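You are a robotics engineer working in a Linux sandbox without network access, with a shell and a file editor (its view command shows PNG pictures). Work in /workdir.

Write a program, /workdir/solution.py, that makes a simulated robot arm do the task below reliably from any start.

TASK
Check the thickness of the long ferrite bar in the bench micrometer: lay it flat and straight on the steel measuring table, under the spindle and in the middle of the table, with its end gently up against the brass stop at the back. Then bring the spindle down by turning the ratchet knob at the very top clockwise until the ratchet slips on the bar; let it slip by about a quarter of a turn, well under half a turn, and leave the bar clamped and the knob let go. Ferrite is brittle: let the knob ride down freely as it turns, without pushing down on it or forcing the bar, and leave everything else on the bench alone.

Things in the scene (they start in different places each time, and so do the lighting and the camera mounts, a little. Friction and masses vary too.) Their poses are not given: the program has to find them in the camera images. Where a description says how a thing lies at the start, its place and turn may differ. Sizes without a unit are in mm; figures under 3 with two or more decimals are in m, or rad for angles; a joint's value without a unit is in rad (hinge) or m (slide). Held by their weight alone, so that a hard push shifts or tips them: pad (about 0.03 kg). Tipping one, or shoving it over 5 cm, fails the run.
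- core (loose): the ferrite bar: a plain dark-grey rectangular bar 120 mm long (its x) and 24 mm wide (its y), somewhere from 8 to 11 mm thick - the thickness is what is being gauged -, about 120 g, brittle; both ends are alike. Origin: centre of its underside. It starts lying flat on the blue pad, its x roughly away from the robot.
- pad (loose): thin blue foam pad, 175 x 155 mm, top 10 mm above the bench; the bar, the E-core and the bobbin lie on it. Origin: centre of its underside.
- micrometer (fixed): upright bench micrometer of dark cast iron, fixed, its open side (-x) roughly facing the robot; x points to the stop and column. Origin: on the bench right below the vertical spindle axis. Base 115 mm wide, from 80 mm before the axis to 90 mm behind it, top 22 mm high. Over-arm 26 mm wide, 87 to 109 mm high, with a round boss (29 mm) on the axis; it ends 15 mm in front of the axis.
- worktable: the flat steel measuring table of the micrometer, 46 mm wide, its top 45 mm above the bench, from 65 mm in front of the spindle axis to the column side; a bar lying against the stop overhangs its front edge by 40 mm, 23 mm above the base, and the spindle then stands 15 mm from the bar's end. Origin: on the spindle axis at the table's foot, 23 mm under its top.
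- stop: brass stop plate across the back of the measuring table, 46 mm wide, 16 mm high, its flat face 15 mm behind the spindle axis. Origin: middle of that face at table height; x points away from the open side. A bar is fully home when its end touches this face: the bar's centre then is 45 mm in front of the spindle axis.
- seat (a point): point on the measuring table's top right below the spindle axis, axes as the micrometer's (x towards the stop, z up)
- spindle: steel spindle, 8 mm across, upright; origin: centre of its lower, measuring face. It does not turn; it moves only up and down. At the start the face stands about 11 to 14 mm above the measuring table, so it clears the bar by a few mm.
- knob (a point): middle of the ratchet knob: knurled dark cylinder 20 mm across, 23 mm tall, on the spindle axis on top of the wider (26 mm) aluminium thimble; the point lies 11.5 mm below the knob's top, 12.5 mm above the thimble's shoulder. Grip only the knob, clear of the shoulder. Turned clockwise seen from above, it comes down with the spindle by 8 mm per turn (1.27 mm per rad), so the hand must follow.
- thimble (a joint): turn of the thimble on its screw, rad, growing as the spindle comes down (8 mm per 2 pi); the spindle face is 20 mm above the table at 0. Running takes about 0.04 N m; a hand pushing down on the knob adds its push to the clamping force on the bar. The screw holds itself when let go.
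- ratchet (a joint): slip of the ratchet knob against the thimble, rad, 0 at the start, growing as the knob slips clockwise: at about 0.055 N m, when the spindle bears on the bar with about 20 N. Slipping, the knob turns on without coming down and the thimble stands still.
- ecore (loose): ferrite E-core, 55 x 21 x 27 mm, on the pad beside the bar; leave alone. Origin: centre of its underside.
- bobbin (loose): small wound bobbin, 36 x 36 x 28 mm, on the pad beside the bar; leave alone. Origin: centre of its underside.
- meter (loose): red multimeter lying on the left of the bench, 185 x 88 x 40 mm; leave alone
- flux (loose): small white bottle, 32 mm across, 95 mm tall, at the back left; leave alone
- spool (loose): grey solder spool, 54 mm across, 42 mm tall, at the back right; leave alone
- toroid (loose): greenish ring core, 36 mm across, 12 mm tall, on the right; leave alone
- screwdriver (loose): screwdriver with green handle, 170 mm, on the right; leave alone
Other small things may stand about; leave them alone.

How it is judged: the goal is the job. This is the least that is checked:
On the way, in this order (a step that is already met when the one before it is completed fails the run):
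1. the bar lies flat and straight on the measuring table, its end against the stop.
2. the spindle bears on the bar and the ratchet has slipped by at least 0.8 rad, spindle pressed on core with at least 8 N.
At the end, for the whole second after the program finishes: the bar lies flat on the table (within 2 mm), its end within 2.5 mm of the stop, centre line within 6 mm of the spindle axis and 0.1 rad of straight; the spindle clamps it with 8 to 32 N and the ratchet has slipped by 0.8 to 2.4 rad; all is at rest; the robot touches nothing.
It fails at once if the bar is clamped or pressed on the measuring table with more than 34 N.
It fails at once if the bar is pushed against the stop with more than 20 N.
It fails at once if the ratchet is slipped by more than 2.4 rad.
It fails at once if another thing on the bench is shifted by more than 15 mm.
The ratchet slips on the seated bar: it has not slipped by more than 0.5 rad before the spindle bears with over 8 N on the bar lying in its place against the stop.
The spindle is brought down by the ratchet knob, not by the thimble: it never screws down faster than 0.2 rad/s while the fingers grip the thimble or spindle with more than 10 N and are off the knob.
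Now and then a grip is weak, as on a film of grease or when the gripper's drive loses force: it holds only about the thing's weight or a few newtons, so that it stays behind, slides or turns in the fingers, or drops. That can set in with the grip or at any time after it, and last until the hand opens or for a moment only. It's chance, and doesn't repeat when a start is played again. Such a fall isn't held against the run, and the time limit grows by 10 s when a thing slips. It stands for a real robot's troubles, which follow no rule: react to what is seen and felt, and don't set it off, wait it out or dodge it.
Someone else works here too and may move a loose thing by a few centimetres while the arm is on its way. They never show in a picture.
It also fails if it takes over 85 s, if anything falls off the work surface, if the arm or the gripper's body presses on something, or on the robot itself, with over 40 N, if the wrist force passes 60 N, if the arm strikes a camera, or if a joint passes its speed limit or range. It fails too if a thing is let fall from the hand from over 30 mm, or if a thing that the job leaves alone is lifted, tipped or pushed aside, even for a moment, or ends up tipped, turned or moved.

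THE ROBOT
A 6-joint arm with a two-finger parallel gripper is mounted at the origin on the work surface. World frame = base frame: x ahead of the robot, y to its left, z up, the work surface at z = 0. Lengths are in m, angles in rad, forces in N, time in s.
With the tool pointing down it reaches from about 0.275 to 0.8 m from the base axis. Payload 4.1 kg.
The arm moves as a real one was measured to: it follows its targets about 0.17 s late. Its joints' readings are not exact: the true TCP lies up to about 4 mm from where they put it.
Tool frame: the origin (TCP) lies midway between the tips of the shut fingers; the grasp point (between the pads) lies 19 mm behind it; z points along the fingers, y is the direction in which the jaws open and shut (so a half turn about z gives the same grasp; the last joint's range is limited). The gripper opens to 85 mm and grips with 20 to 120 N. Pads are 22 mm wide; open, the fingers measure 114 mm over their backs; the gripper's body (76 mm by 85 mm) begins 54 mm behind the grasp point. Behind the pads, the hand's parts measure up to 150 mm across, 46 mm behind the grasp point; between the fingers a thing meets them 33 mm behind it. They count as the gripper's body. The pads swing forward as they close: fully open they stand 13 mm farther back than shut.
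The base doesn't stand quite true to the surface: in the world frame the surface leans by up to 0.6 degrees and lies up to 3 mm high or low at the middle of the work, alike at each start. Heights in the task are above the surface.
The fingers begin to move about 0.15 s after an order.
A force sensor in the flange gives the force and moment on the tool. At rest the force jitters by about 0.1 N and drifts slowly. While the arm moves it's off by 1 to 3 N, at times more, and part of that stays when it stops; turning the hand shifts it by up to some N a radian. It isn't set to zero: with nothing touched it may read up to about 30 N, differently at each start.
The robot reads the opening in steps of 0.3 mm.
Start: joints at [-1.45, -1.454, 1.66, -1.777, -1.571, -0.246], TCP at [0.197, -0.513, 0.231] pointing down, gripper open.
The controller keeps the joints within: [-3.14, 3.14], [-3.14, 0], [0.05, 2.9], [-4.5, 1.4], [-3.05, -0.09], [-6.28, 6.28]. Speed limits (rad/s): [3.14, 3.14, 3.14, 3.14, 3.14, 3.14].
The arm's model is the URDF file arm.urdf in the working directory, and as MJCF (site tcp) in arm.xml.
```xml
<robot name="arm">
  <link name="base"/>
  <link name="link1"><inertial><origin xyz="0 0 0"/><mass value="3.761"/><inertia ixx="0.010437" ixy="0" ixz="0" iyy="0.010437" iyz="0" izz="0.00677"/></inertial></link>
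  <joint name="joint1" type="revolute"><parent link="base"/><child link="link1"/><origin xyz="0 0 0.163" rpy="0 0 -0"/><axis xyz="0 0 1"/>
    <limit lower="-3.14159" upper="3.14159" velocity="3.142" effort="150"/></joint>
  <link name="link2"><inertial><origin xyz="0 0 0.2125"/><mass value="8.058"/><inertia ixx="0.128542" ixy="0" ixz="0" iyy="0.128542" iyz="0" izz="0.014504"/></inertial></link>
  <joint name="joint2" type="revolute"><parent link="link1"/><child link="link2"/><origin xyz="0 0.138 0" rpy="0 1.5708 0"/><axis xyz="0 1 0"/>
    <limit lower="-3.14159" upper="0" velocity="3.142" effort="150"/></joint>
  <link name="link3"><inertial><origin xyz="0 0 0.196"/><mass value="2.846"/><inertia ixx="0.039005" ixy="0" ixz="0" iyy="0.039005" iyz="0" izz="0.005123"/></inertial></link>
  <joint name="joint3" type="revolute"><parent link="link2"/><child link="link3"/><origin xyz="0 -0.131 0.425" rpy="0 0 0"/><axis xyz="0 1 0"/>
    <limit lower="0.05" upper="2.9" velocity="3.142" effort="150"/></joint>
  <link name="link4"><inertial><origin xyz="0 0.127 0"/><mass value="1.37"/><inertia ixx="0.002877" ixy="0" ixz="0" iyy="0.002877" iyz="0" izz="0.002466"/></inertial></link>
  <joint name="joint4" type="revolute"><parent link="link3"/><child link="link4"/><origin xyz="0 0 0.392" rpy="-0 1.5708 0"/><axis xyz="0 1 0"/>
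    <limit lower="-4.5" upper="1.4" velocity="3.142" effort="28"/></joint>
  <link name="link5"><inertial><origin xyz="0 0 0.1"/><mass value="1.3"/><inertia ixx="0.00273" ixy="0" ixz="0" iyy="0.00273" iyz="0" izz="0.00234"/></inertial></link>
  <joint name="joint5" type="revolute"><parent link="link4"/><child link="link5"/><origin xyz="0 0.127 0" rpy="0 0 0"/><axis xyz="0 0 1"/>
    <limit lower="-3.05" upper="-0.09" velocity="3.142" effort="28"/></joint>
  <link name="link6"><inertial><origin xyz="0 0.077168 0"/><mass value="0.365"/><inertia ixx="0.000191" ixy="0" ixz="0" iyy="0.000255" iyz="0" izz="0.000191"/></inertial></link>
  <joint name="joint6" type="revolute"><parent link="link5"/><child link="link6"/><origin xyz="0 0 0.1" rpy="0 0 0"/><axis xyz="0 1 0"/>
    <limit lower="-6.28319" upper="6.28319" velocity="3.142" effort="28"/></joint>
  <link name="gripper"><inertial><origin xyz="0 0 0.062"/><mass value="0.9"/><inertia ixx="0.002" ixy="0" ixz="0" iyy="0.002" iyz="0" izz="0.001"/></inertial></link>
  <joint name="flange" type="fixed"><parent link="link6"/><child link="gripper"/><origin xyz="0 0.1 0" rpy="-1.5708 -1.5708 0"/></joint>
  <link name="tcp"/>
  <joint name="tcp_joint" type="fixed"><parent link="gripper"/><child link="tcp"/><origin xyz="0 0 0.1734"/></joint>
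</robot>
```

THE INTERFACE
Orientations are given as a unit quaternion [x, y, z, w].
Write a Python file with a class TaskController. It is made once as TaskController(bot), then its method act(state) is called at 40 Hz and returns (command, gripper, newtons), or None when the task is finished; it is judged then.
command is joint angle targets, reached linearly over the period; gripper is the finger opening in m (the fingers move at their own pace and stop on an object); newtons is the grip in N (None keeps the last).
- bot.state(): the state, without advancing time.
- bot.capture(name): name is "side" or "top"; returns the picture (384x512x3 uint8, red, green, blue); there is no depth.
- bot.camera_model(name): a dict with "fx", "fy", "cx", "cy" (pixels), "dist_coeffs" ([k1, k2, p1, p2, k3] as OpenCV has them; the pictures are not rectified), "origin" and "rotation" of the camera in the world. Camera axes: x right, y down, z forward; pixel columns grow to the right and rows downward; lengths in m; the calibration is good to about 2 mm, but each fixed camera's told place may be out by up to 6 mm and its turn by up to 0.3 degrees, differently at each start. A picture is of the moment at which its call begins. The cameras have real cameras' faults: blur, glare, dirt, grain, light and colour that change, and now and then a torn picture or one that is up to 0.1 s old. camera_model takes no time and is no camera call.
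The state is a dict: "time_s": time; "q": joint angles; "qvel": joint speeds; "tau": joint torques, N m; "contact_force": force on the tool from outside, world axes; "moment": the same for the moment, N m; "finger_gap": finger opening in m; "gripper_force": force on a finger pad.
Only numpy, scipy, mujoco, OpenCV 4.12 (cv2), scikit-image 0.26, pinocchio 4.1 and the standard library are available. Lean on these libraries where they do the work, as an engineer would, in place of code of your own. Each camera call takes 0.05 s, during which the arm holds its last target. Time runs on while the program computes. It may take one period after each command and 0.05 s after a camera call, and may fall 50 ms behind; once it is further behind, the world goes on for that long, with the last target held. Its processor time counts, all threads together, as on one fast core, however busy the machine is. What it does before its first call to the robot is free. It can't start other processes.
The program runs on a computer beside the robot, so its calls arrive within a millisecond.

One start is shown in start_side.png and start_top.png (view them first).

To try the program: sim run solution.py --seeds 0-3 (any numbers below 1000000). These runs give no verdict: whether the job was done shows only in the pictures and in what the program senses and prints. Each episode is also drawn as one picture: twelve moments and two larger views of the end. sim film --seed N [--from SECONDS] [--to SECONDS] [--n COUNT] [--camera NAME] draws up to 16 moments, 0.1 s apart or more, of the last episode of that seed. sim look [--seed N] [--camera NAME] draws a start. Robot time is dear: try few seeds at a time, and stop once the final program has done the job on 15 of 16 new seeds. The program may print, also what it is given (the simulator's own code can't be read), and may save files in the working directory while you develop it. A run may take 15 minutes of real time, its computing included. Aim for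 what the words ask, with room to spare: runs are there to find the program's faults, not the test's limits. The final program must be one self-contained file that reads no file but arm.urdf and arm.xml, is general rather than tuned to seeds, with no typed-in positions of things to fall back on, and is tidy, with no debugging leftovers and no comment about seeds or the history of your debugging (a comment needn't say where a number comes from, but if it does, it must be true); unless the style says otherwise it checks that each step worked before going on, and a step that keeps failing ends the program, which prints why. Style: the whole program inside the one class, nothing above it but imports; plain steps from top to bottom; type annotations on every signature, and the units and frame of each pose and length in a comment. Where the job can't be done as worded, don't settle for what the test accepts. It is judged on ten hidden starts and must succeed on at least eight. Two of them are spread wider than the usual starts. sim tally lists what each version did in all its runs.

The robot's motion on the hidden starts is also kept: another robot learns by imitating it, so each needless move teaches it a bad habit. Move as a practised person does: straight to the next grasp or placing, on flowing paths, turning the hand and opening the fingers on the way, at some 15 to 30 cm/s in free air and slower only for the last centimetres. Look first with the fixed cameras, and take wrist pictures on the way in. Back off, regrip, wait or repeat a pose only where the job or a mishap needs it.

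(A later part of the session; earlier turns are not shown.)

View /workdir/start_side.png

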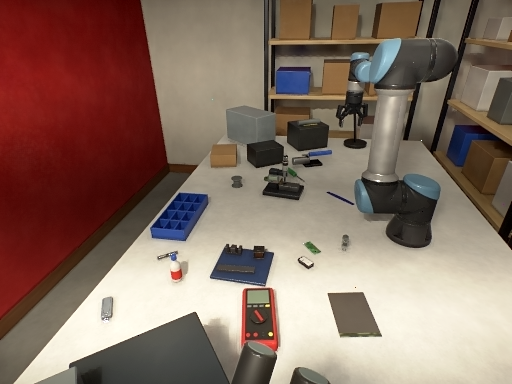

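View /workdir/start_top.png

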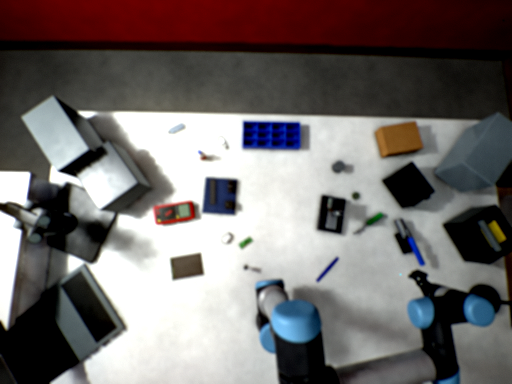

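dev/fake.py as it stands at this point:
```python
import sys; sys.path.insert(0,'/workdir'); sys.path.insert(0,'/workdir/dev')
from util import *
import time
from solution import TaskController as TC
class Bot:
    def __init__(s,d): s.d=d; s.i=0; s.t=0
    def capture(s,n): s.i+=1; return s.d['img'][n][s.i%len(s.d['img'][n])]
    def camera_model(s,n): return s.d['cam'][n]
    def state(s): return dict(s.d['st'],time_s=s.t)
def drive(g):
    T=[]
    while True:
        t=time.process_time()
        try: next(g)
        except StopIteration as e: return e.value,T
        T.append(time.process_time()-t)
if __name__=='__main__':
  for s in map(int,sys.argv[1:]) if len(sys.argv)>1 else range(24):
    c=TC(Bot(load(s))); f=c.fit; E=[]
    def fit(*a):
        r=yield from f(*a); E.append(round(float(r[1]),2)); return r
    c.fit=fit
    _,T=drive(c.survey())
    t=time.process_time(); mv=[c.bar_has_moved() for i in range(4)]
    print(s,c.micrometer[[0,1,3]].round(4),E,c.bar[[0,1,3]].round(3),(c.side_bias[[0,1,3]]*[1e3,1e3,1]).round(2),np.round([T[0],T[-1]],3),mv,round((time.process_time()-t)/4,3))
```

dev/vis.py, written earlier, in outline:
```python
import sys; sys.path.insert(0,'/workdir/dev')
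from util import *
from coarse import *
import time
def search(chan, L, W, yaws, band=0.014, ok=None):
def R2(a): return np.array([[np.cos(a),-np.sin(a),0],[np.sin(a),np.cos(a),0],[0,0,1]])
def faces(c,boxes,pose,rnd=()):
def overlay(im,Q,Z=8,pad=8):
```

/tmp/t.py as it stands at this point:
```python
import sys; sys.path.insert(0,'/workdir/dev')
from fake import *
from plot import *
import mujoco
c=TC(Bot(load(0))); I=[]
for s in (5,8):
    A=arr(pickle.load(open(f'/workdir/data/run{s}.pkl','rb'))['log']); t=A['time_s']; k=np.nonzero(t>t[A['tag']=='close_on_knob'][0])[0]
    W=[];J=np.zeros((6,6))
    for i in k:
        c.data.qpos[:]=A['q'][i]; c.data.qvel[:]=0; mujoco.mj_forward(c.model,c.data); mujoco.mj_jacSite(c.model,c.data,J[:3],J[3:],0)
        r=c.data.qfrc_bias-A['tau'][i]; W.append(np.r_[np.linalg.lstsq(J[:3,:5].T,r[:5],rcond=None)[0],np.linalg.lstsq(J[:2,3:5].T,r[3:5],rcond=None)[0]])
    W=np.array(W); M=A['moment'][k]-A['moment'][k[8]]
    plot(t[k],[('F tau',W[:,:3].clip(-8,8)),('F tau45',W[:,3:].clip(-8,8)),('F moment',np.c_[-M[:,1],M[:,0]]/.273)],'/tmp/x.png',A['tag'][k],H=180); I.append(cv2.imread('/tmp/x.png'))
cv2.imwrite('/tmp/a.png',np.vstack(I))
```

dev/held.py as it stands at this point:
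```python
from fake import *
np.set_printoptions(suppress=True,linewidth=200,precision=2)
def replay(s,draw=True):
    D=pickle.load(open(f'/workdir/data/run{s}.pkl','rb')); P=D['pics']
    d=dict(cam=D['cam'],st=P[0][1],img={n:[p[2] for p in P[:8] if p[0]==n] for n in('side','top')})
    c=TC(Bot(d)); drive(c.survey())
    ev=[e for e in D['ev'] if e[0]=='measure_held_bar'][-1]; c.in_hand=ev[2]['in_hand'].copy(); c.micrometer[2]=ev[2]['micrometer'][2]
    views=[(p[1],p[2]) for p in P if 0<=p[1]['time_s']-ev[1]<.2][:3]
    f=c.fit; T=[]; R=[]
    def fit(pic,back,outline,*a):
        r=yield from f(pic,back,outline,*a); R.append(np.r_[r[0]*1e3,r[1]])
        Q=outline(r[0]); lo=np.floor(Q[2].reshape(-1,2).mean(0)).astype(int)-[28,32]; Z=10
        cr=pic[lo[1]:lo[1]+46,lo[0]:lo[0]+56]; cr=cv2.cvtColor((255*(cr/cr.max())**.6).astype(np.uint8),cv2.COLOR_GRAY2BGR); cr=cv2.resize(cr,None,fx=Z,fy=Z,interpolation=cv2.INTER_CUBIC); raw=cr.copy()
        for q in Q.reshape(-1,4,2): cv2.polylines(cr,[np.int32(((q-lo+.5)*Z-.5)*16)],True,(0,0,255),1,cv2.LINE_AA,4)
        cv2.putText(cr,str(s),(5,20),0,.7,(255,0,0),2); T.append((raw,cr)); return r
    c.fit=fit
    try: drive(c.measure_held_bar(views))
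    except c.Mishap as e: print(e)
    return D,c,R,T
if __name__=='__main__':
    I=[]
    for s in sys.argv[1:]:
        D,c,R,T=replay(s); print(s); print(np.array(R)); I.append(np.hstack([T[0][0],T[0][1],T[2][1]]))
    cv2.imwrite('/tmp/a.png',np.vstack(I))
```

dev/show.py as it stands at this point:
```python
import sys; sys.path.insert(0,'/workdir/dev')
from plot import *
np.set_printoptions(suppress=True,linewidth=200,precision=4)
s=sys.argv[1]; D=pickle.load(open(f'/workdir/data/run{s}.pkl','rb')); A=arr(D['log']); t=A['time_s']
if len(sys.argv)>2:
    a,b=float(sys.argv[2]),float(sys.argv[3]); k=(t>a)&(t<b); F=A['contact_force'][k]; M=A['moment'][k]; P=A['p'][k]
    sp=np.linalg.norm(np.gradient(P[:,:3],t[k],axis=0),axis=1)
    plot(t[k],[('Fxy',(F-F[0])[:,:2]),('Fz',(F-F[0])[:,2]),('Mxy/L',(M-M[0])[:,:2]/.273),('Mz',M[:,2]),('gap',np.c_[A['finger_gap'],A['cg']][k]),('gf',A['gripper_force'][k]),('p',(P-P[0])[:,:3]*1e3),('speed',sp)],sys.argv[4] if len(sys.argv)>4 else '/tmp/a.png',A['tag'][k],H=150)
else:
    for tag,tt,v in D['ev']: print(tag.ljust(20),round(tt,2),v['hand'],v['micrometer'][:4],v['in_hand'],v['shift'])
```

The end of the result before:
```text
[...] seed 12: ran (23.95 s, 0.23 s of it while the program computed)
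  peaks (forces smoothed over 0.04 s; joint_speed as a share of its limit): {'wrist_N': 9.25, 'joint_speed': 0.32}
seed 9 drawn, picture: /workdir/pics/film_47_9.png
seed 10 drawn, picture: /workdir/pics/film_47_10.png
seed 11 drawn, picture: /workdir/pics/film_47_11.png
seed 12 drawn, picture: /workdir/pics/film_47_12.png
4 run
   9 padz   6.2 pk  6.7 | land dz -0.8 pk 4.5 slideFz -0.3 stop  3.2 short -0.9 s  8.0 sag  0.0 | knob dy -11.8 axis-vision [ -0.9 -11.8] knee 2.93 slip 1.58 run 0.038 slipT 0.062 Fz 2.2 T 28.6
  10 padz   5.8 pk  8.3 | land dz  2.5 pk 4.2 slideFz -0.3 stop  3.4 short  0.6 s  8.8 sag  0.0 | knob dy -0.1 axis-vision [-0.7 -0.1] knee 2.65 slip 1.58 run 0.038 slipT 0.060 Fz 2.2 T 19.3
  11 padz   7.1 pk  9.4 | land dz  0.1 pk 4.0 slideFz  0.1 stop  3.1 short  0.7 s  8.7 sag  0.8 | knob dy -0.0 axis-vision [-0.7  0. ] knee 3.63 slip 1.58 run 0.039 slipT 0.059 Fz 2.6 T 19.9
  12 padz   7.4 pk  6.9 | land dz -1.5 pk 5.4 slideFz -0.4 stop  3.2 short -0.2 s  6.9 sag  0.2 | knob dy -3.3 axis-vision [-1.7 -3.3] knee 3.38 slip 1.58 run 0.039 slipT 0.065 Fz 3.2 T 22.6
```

```bash
cd /workdir; cat > /tmp/t.py <<'E'
import sys; sys.path.insert(0,'/workdir/dev')
from fake import *
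from vis import overlay
np.set_printoptions(suppress=True,precision=3,linewidth=200)
T=[]
for s in (9,12,22,5,13,1,20,4):
    c=TC(Bot(load(s))); drive(c.survey()); m=c.micrometer.copy(); f=c.fit; out=[]
    def fit(*a):
        r=yield from f(*a); out.append((r,a[2](r[0]))); return r
    c.fit=fit
    for dy in (0,-.024,-.016,-.008,.008,.016):
        drive(c.measure_micrometer(m+[0,dy,0,0,0]))
    print(s,*['%.1f/%.3f'%((r[0][1]-m[1])*1e3,r[1]) for r,_ in out])
    T.append(overlay(c.first_look['side'],out[0][1],Z=6))
cv2.imwrite('/tmp/a.png',np.vstack([np.hstack(T[:4]),np.hstack(T[4:])]))
E
OMP_NUM_THREADS=1 python /tmp/t.py
```

View /tmp/a.png

```text
9 0.4/0.883 0.5/0.884 0.5/0.884 0.4/0.884 0.5/0.883 0.1/0.883
12 -0.1/0.874 -0.1/0.874 -0.1/0.874 -0.0/0.873 0.0/0.873 0.0/0.873
22 -0.0/0.828 0.1/0.828 -0.0/0.828 0.2/0.827 -0.0/0.827 -0.0/0.826
5 0.0/0.922 0.0/0.922 0.0/0.921 -0.0/0.921 0.0/0.921 0.0/0.922
13 -0.0/0.895 0.1/0.895 0.1/0.895 0.1/0.895 0.1/0.895 0.1/0.895
1 0.1/0.901 0.1/0.896 -0.1/0.896 0.1/0.901 0.0/0.904 0.0/0.901
20 0.0/0.908 0.1/0.908 0.0/0.908 0.0/0.908 0.1/0.908 0.0/0.908
4 0.0/0.903 0.0/0.909 0.1/0.904 0.1/0.903 -0.1/0.903 0.0/0.903
```

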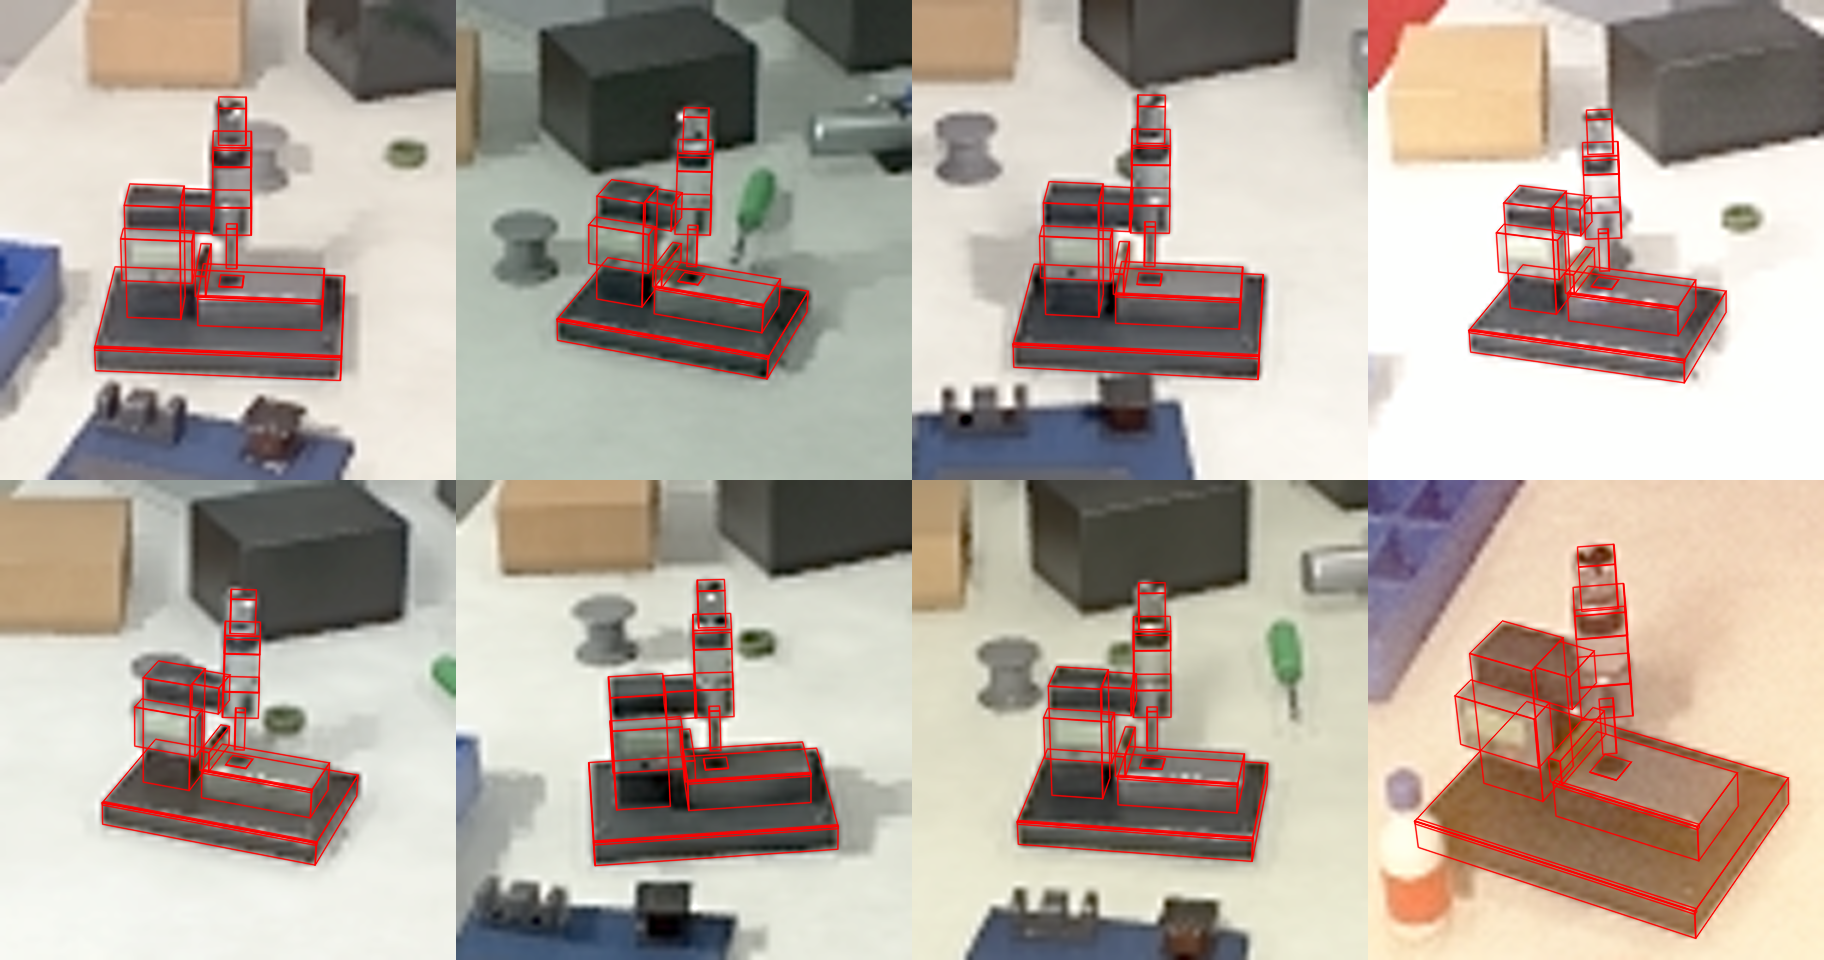

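```bash
cd /workdir; python dev/held.py 9 12 5; python dev/show.py 9; python dev/show.py 9 13 30 /tmp/b.png
```

View /tmp/a.png

View /tmp/b.png

```text
9
[[-3.    3.17  1.04  2.07 -7.59  0.94]
 [-3.14  3.5   0.97  2.02 -2.45  0.94]
 [-3.32  3.26  0.83  1.7  -1.41  0.94]]
12
[[ -4.    -3.09  -0.56  -0.77 -18.85   0.97]
 [ -4.17  -3.08   0.02  -0.64 -12.98   0.97]
 [ -3.88  -3.07  -0.13  -0.66 -12.96   0.97]]
5
[[-0.55 -0.84  0.41 -1.21 -2.47  0.98]
 [-0.31 -0.99  0.49 -1.4  -4.88  0.98]
 [-0.45 -1.01  0.67 -1.21 -5.13  0.98]]
measure_micrometer   0.0 [ 0.1973 -0.5134  0.2313 -1.204  -0.0001] [0. 0. 0. 0.] [0. 0. 0.] [0. 0. 0.]
pick_bar             0.85 [ 0.1972 -0.5134  0.2313 -1.204  -0.    ] [ 0.6622 -0.0734  0.      0.1881] [ 0.007   0.     -0.0022] [0. 0. 0.]
close_on_bar         5.5 [ 0.6467  0.1181  0.0062 -0.087   0.2   ] [ 0.6622 -0.0734  0.      0.1881] [ 0.007   0.     -0.0022] [0. 0. 0.]
lay_bar              5.83 [ 0.6469  0.1181  0.0091 -0.087   0.2008] [ 0.6622 -0.0734 -0.0031  0.1881] [ 0.007   0.     -0.0022] [0. 0. 0.]
measure_held_bar     7.62 [ 0.5213 -0.0947  0.0642  0.1871  0.1997] [ 0.6622 -0.0734 -0.0031  0.1881] [ 0.007   0.     -0.0022] [0. 0. 0.]
lay_bar              8.38 [ 0.5463 -0.0955  0.0608  0.188   0.1997] [ 0.6622 -0.0858 -0.0031  0.1881] [ 0.008   0.     -0.0022] [ 0.0026  0.0022 -0.0029]
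push_bar_home        9.72 [ 0.5824 -0.1009  0.0433  0.1881  0.1998] [ 0.6625 -0.0871 -0.0039  0.1881] [ 0.008   0.     -0.0022] [ 0.0026  0.0022 -0.0029]
let_go               12.05 [ 0.6114 -0.0968  0.0438  0.1881  0.1996] [ 0.6625 -0.0871 -0.0039  0.1881] [ 0.008   0.     -0.0022] [ 0.0026  0.0022 -0.0029]
grip_knob            12.32 [ 0.6113 -0.0968  0.0438  0.188   0.1997] [ 0.6625 -0.0871 -0.0039  0.1881] [ 0.008   0.     -0.0022] [ 0.0026  0.0022 -0.0029]
close_on_knob        13.78 [ 0.661  -0.0874  0.1592  0.1882  0.0016] [ 0.6625 -0.0871 -0.0039  0.1881] [ 0.008   0.     -0.0022] [ 0.0026  0.0022 -0.0029]
recover              15.55 [ 0.6643 -0.0986  0.1614  0.188   0.0009] [ 0.6647 -0.0985 -0.0039  0.1881] [ 0.008   0.     -0.0022] [ 0.0026  0.0022 -0.0029]
let_go               15.88 [ 0.6643 -0.0986  0.1614  0.188   0.0008] [ 0.6647 -0.0985 -0.0039  0.1881] [ 0.008   0.     -0.0022] [ 0.0026  0.0022 -0.0029]
take_bar_on_table    16.15 [ 0.664  -0.0984  0.1611  0.1881  0.    ] [ 0.6647 -0.0985 -0.0039  0.1881] [ 0.007   0.     -0.0022] [ 0.0026  0.0022 -0.0029]
close_on_bar         18.02 [ 0.6113 -0.0968  0.0444  0.188   0.1999] [ 0.6647 -0.0985 -0.0039  0.1881] [ 0.007   0.     -0.0022] [ 0.0026  0.0022 -0.0029]
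push_bar_home        18.35 [ 0.6116 -0.0969  0.0441  0.1881  0.2004] [ 0.6647 -0.0985 -0.0039  0.1881] [ 0.007   0.     -0.0022] [ 0.0026  0.0022 -0.0029]
let_go               19.9 [ 0.6135 -0.1081  0.0441  0.1881  0.2002] [ 0.6647 -0.0985 -0.0039  0.1881] [ 0.007   0.     -0.0022] [ 0.0026  0.0022 -0.0029]
grip_knob            20.18 [ 0.6133 -0.1082  0.0441  0.1881  0.2001] [ 0.6647 -0.0985 -0.0039  0.1881] [ 0.007   0.     -0.0022] [ 0.0026  0.0022 -0.0029]
close_on_knob        21.62 [ 0.6632 -0.0988  0.1592  0.1882  0.0016] [ 0.6647 -0.0985 -0.0039  0.1881] [ 0.007   0.     -0.0022] [ 0.0026  0.0022 -0.0029]
screw_down           22.82 [ 0.6645 -0.0987  0.1593  0.1879  0.0002] [ 0.6647 -0.0987 -0.0039  0.1881] [ 0.007   0.     -0.0022] [ 0.0026  0.0022 -0.0029]
slip_ratchet         26.23 [ 0.6633 -0.0988  0.1555 -2.9382 -0.0004] [ 0.6647 -0.0987 -0.0039  0.1881] [ 0.007   0.     -0.0022] [ 0.0026  0.0022 -0.0029]
let_go               27.6 [ 0.6636 -0.0983  0.1556 -4.282  -0.0001] [ 0.6647 -0.0987 -0.0039  0.1881] [ 0.007   0.     -0.0022] [ 0.0026  0.0022 -0.0029]
withdraw             27.88 [ 0.6636 -0.0983  0.1556 -4.3224 -0.    ] [ 0.6647 -0.0987 -0.0039  0.1881] [ 0.007   0.     -0.0022] [ 0.0026  0.0022 -0.0029]
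end                  28.57 [ 0.6637 -0.0983  0.1989 -4.3244 -0.0004] [ 0.6647 -0.0987 -0.0039  0.1881] [ 0.007   0.     -0.0022] [ 0.0026  0.0022 -0.0029]
```

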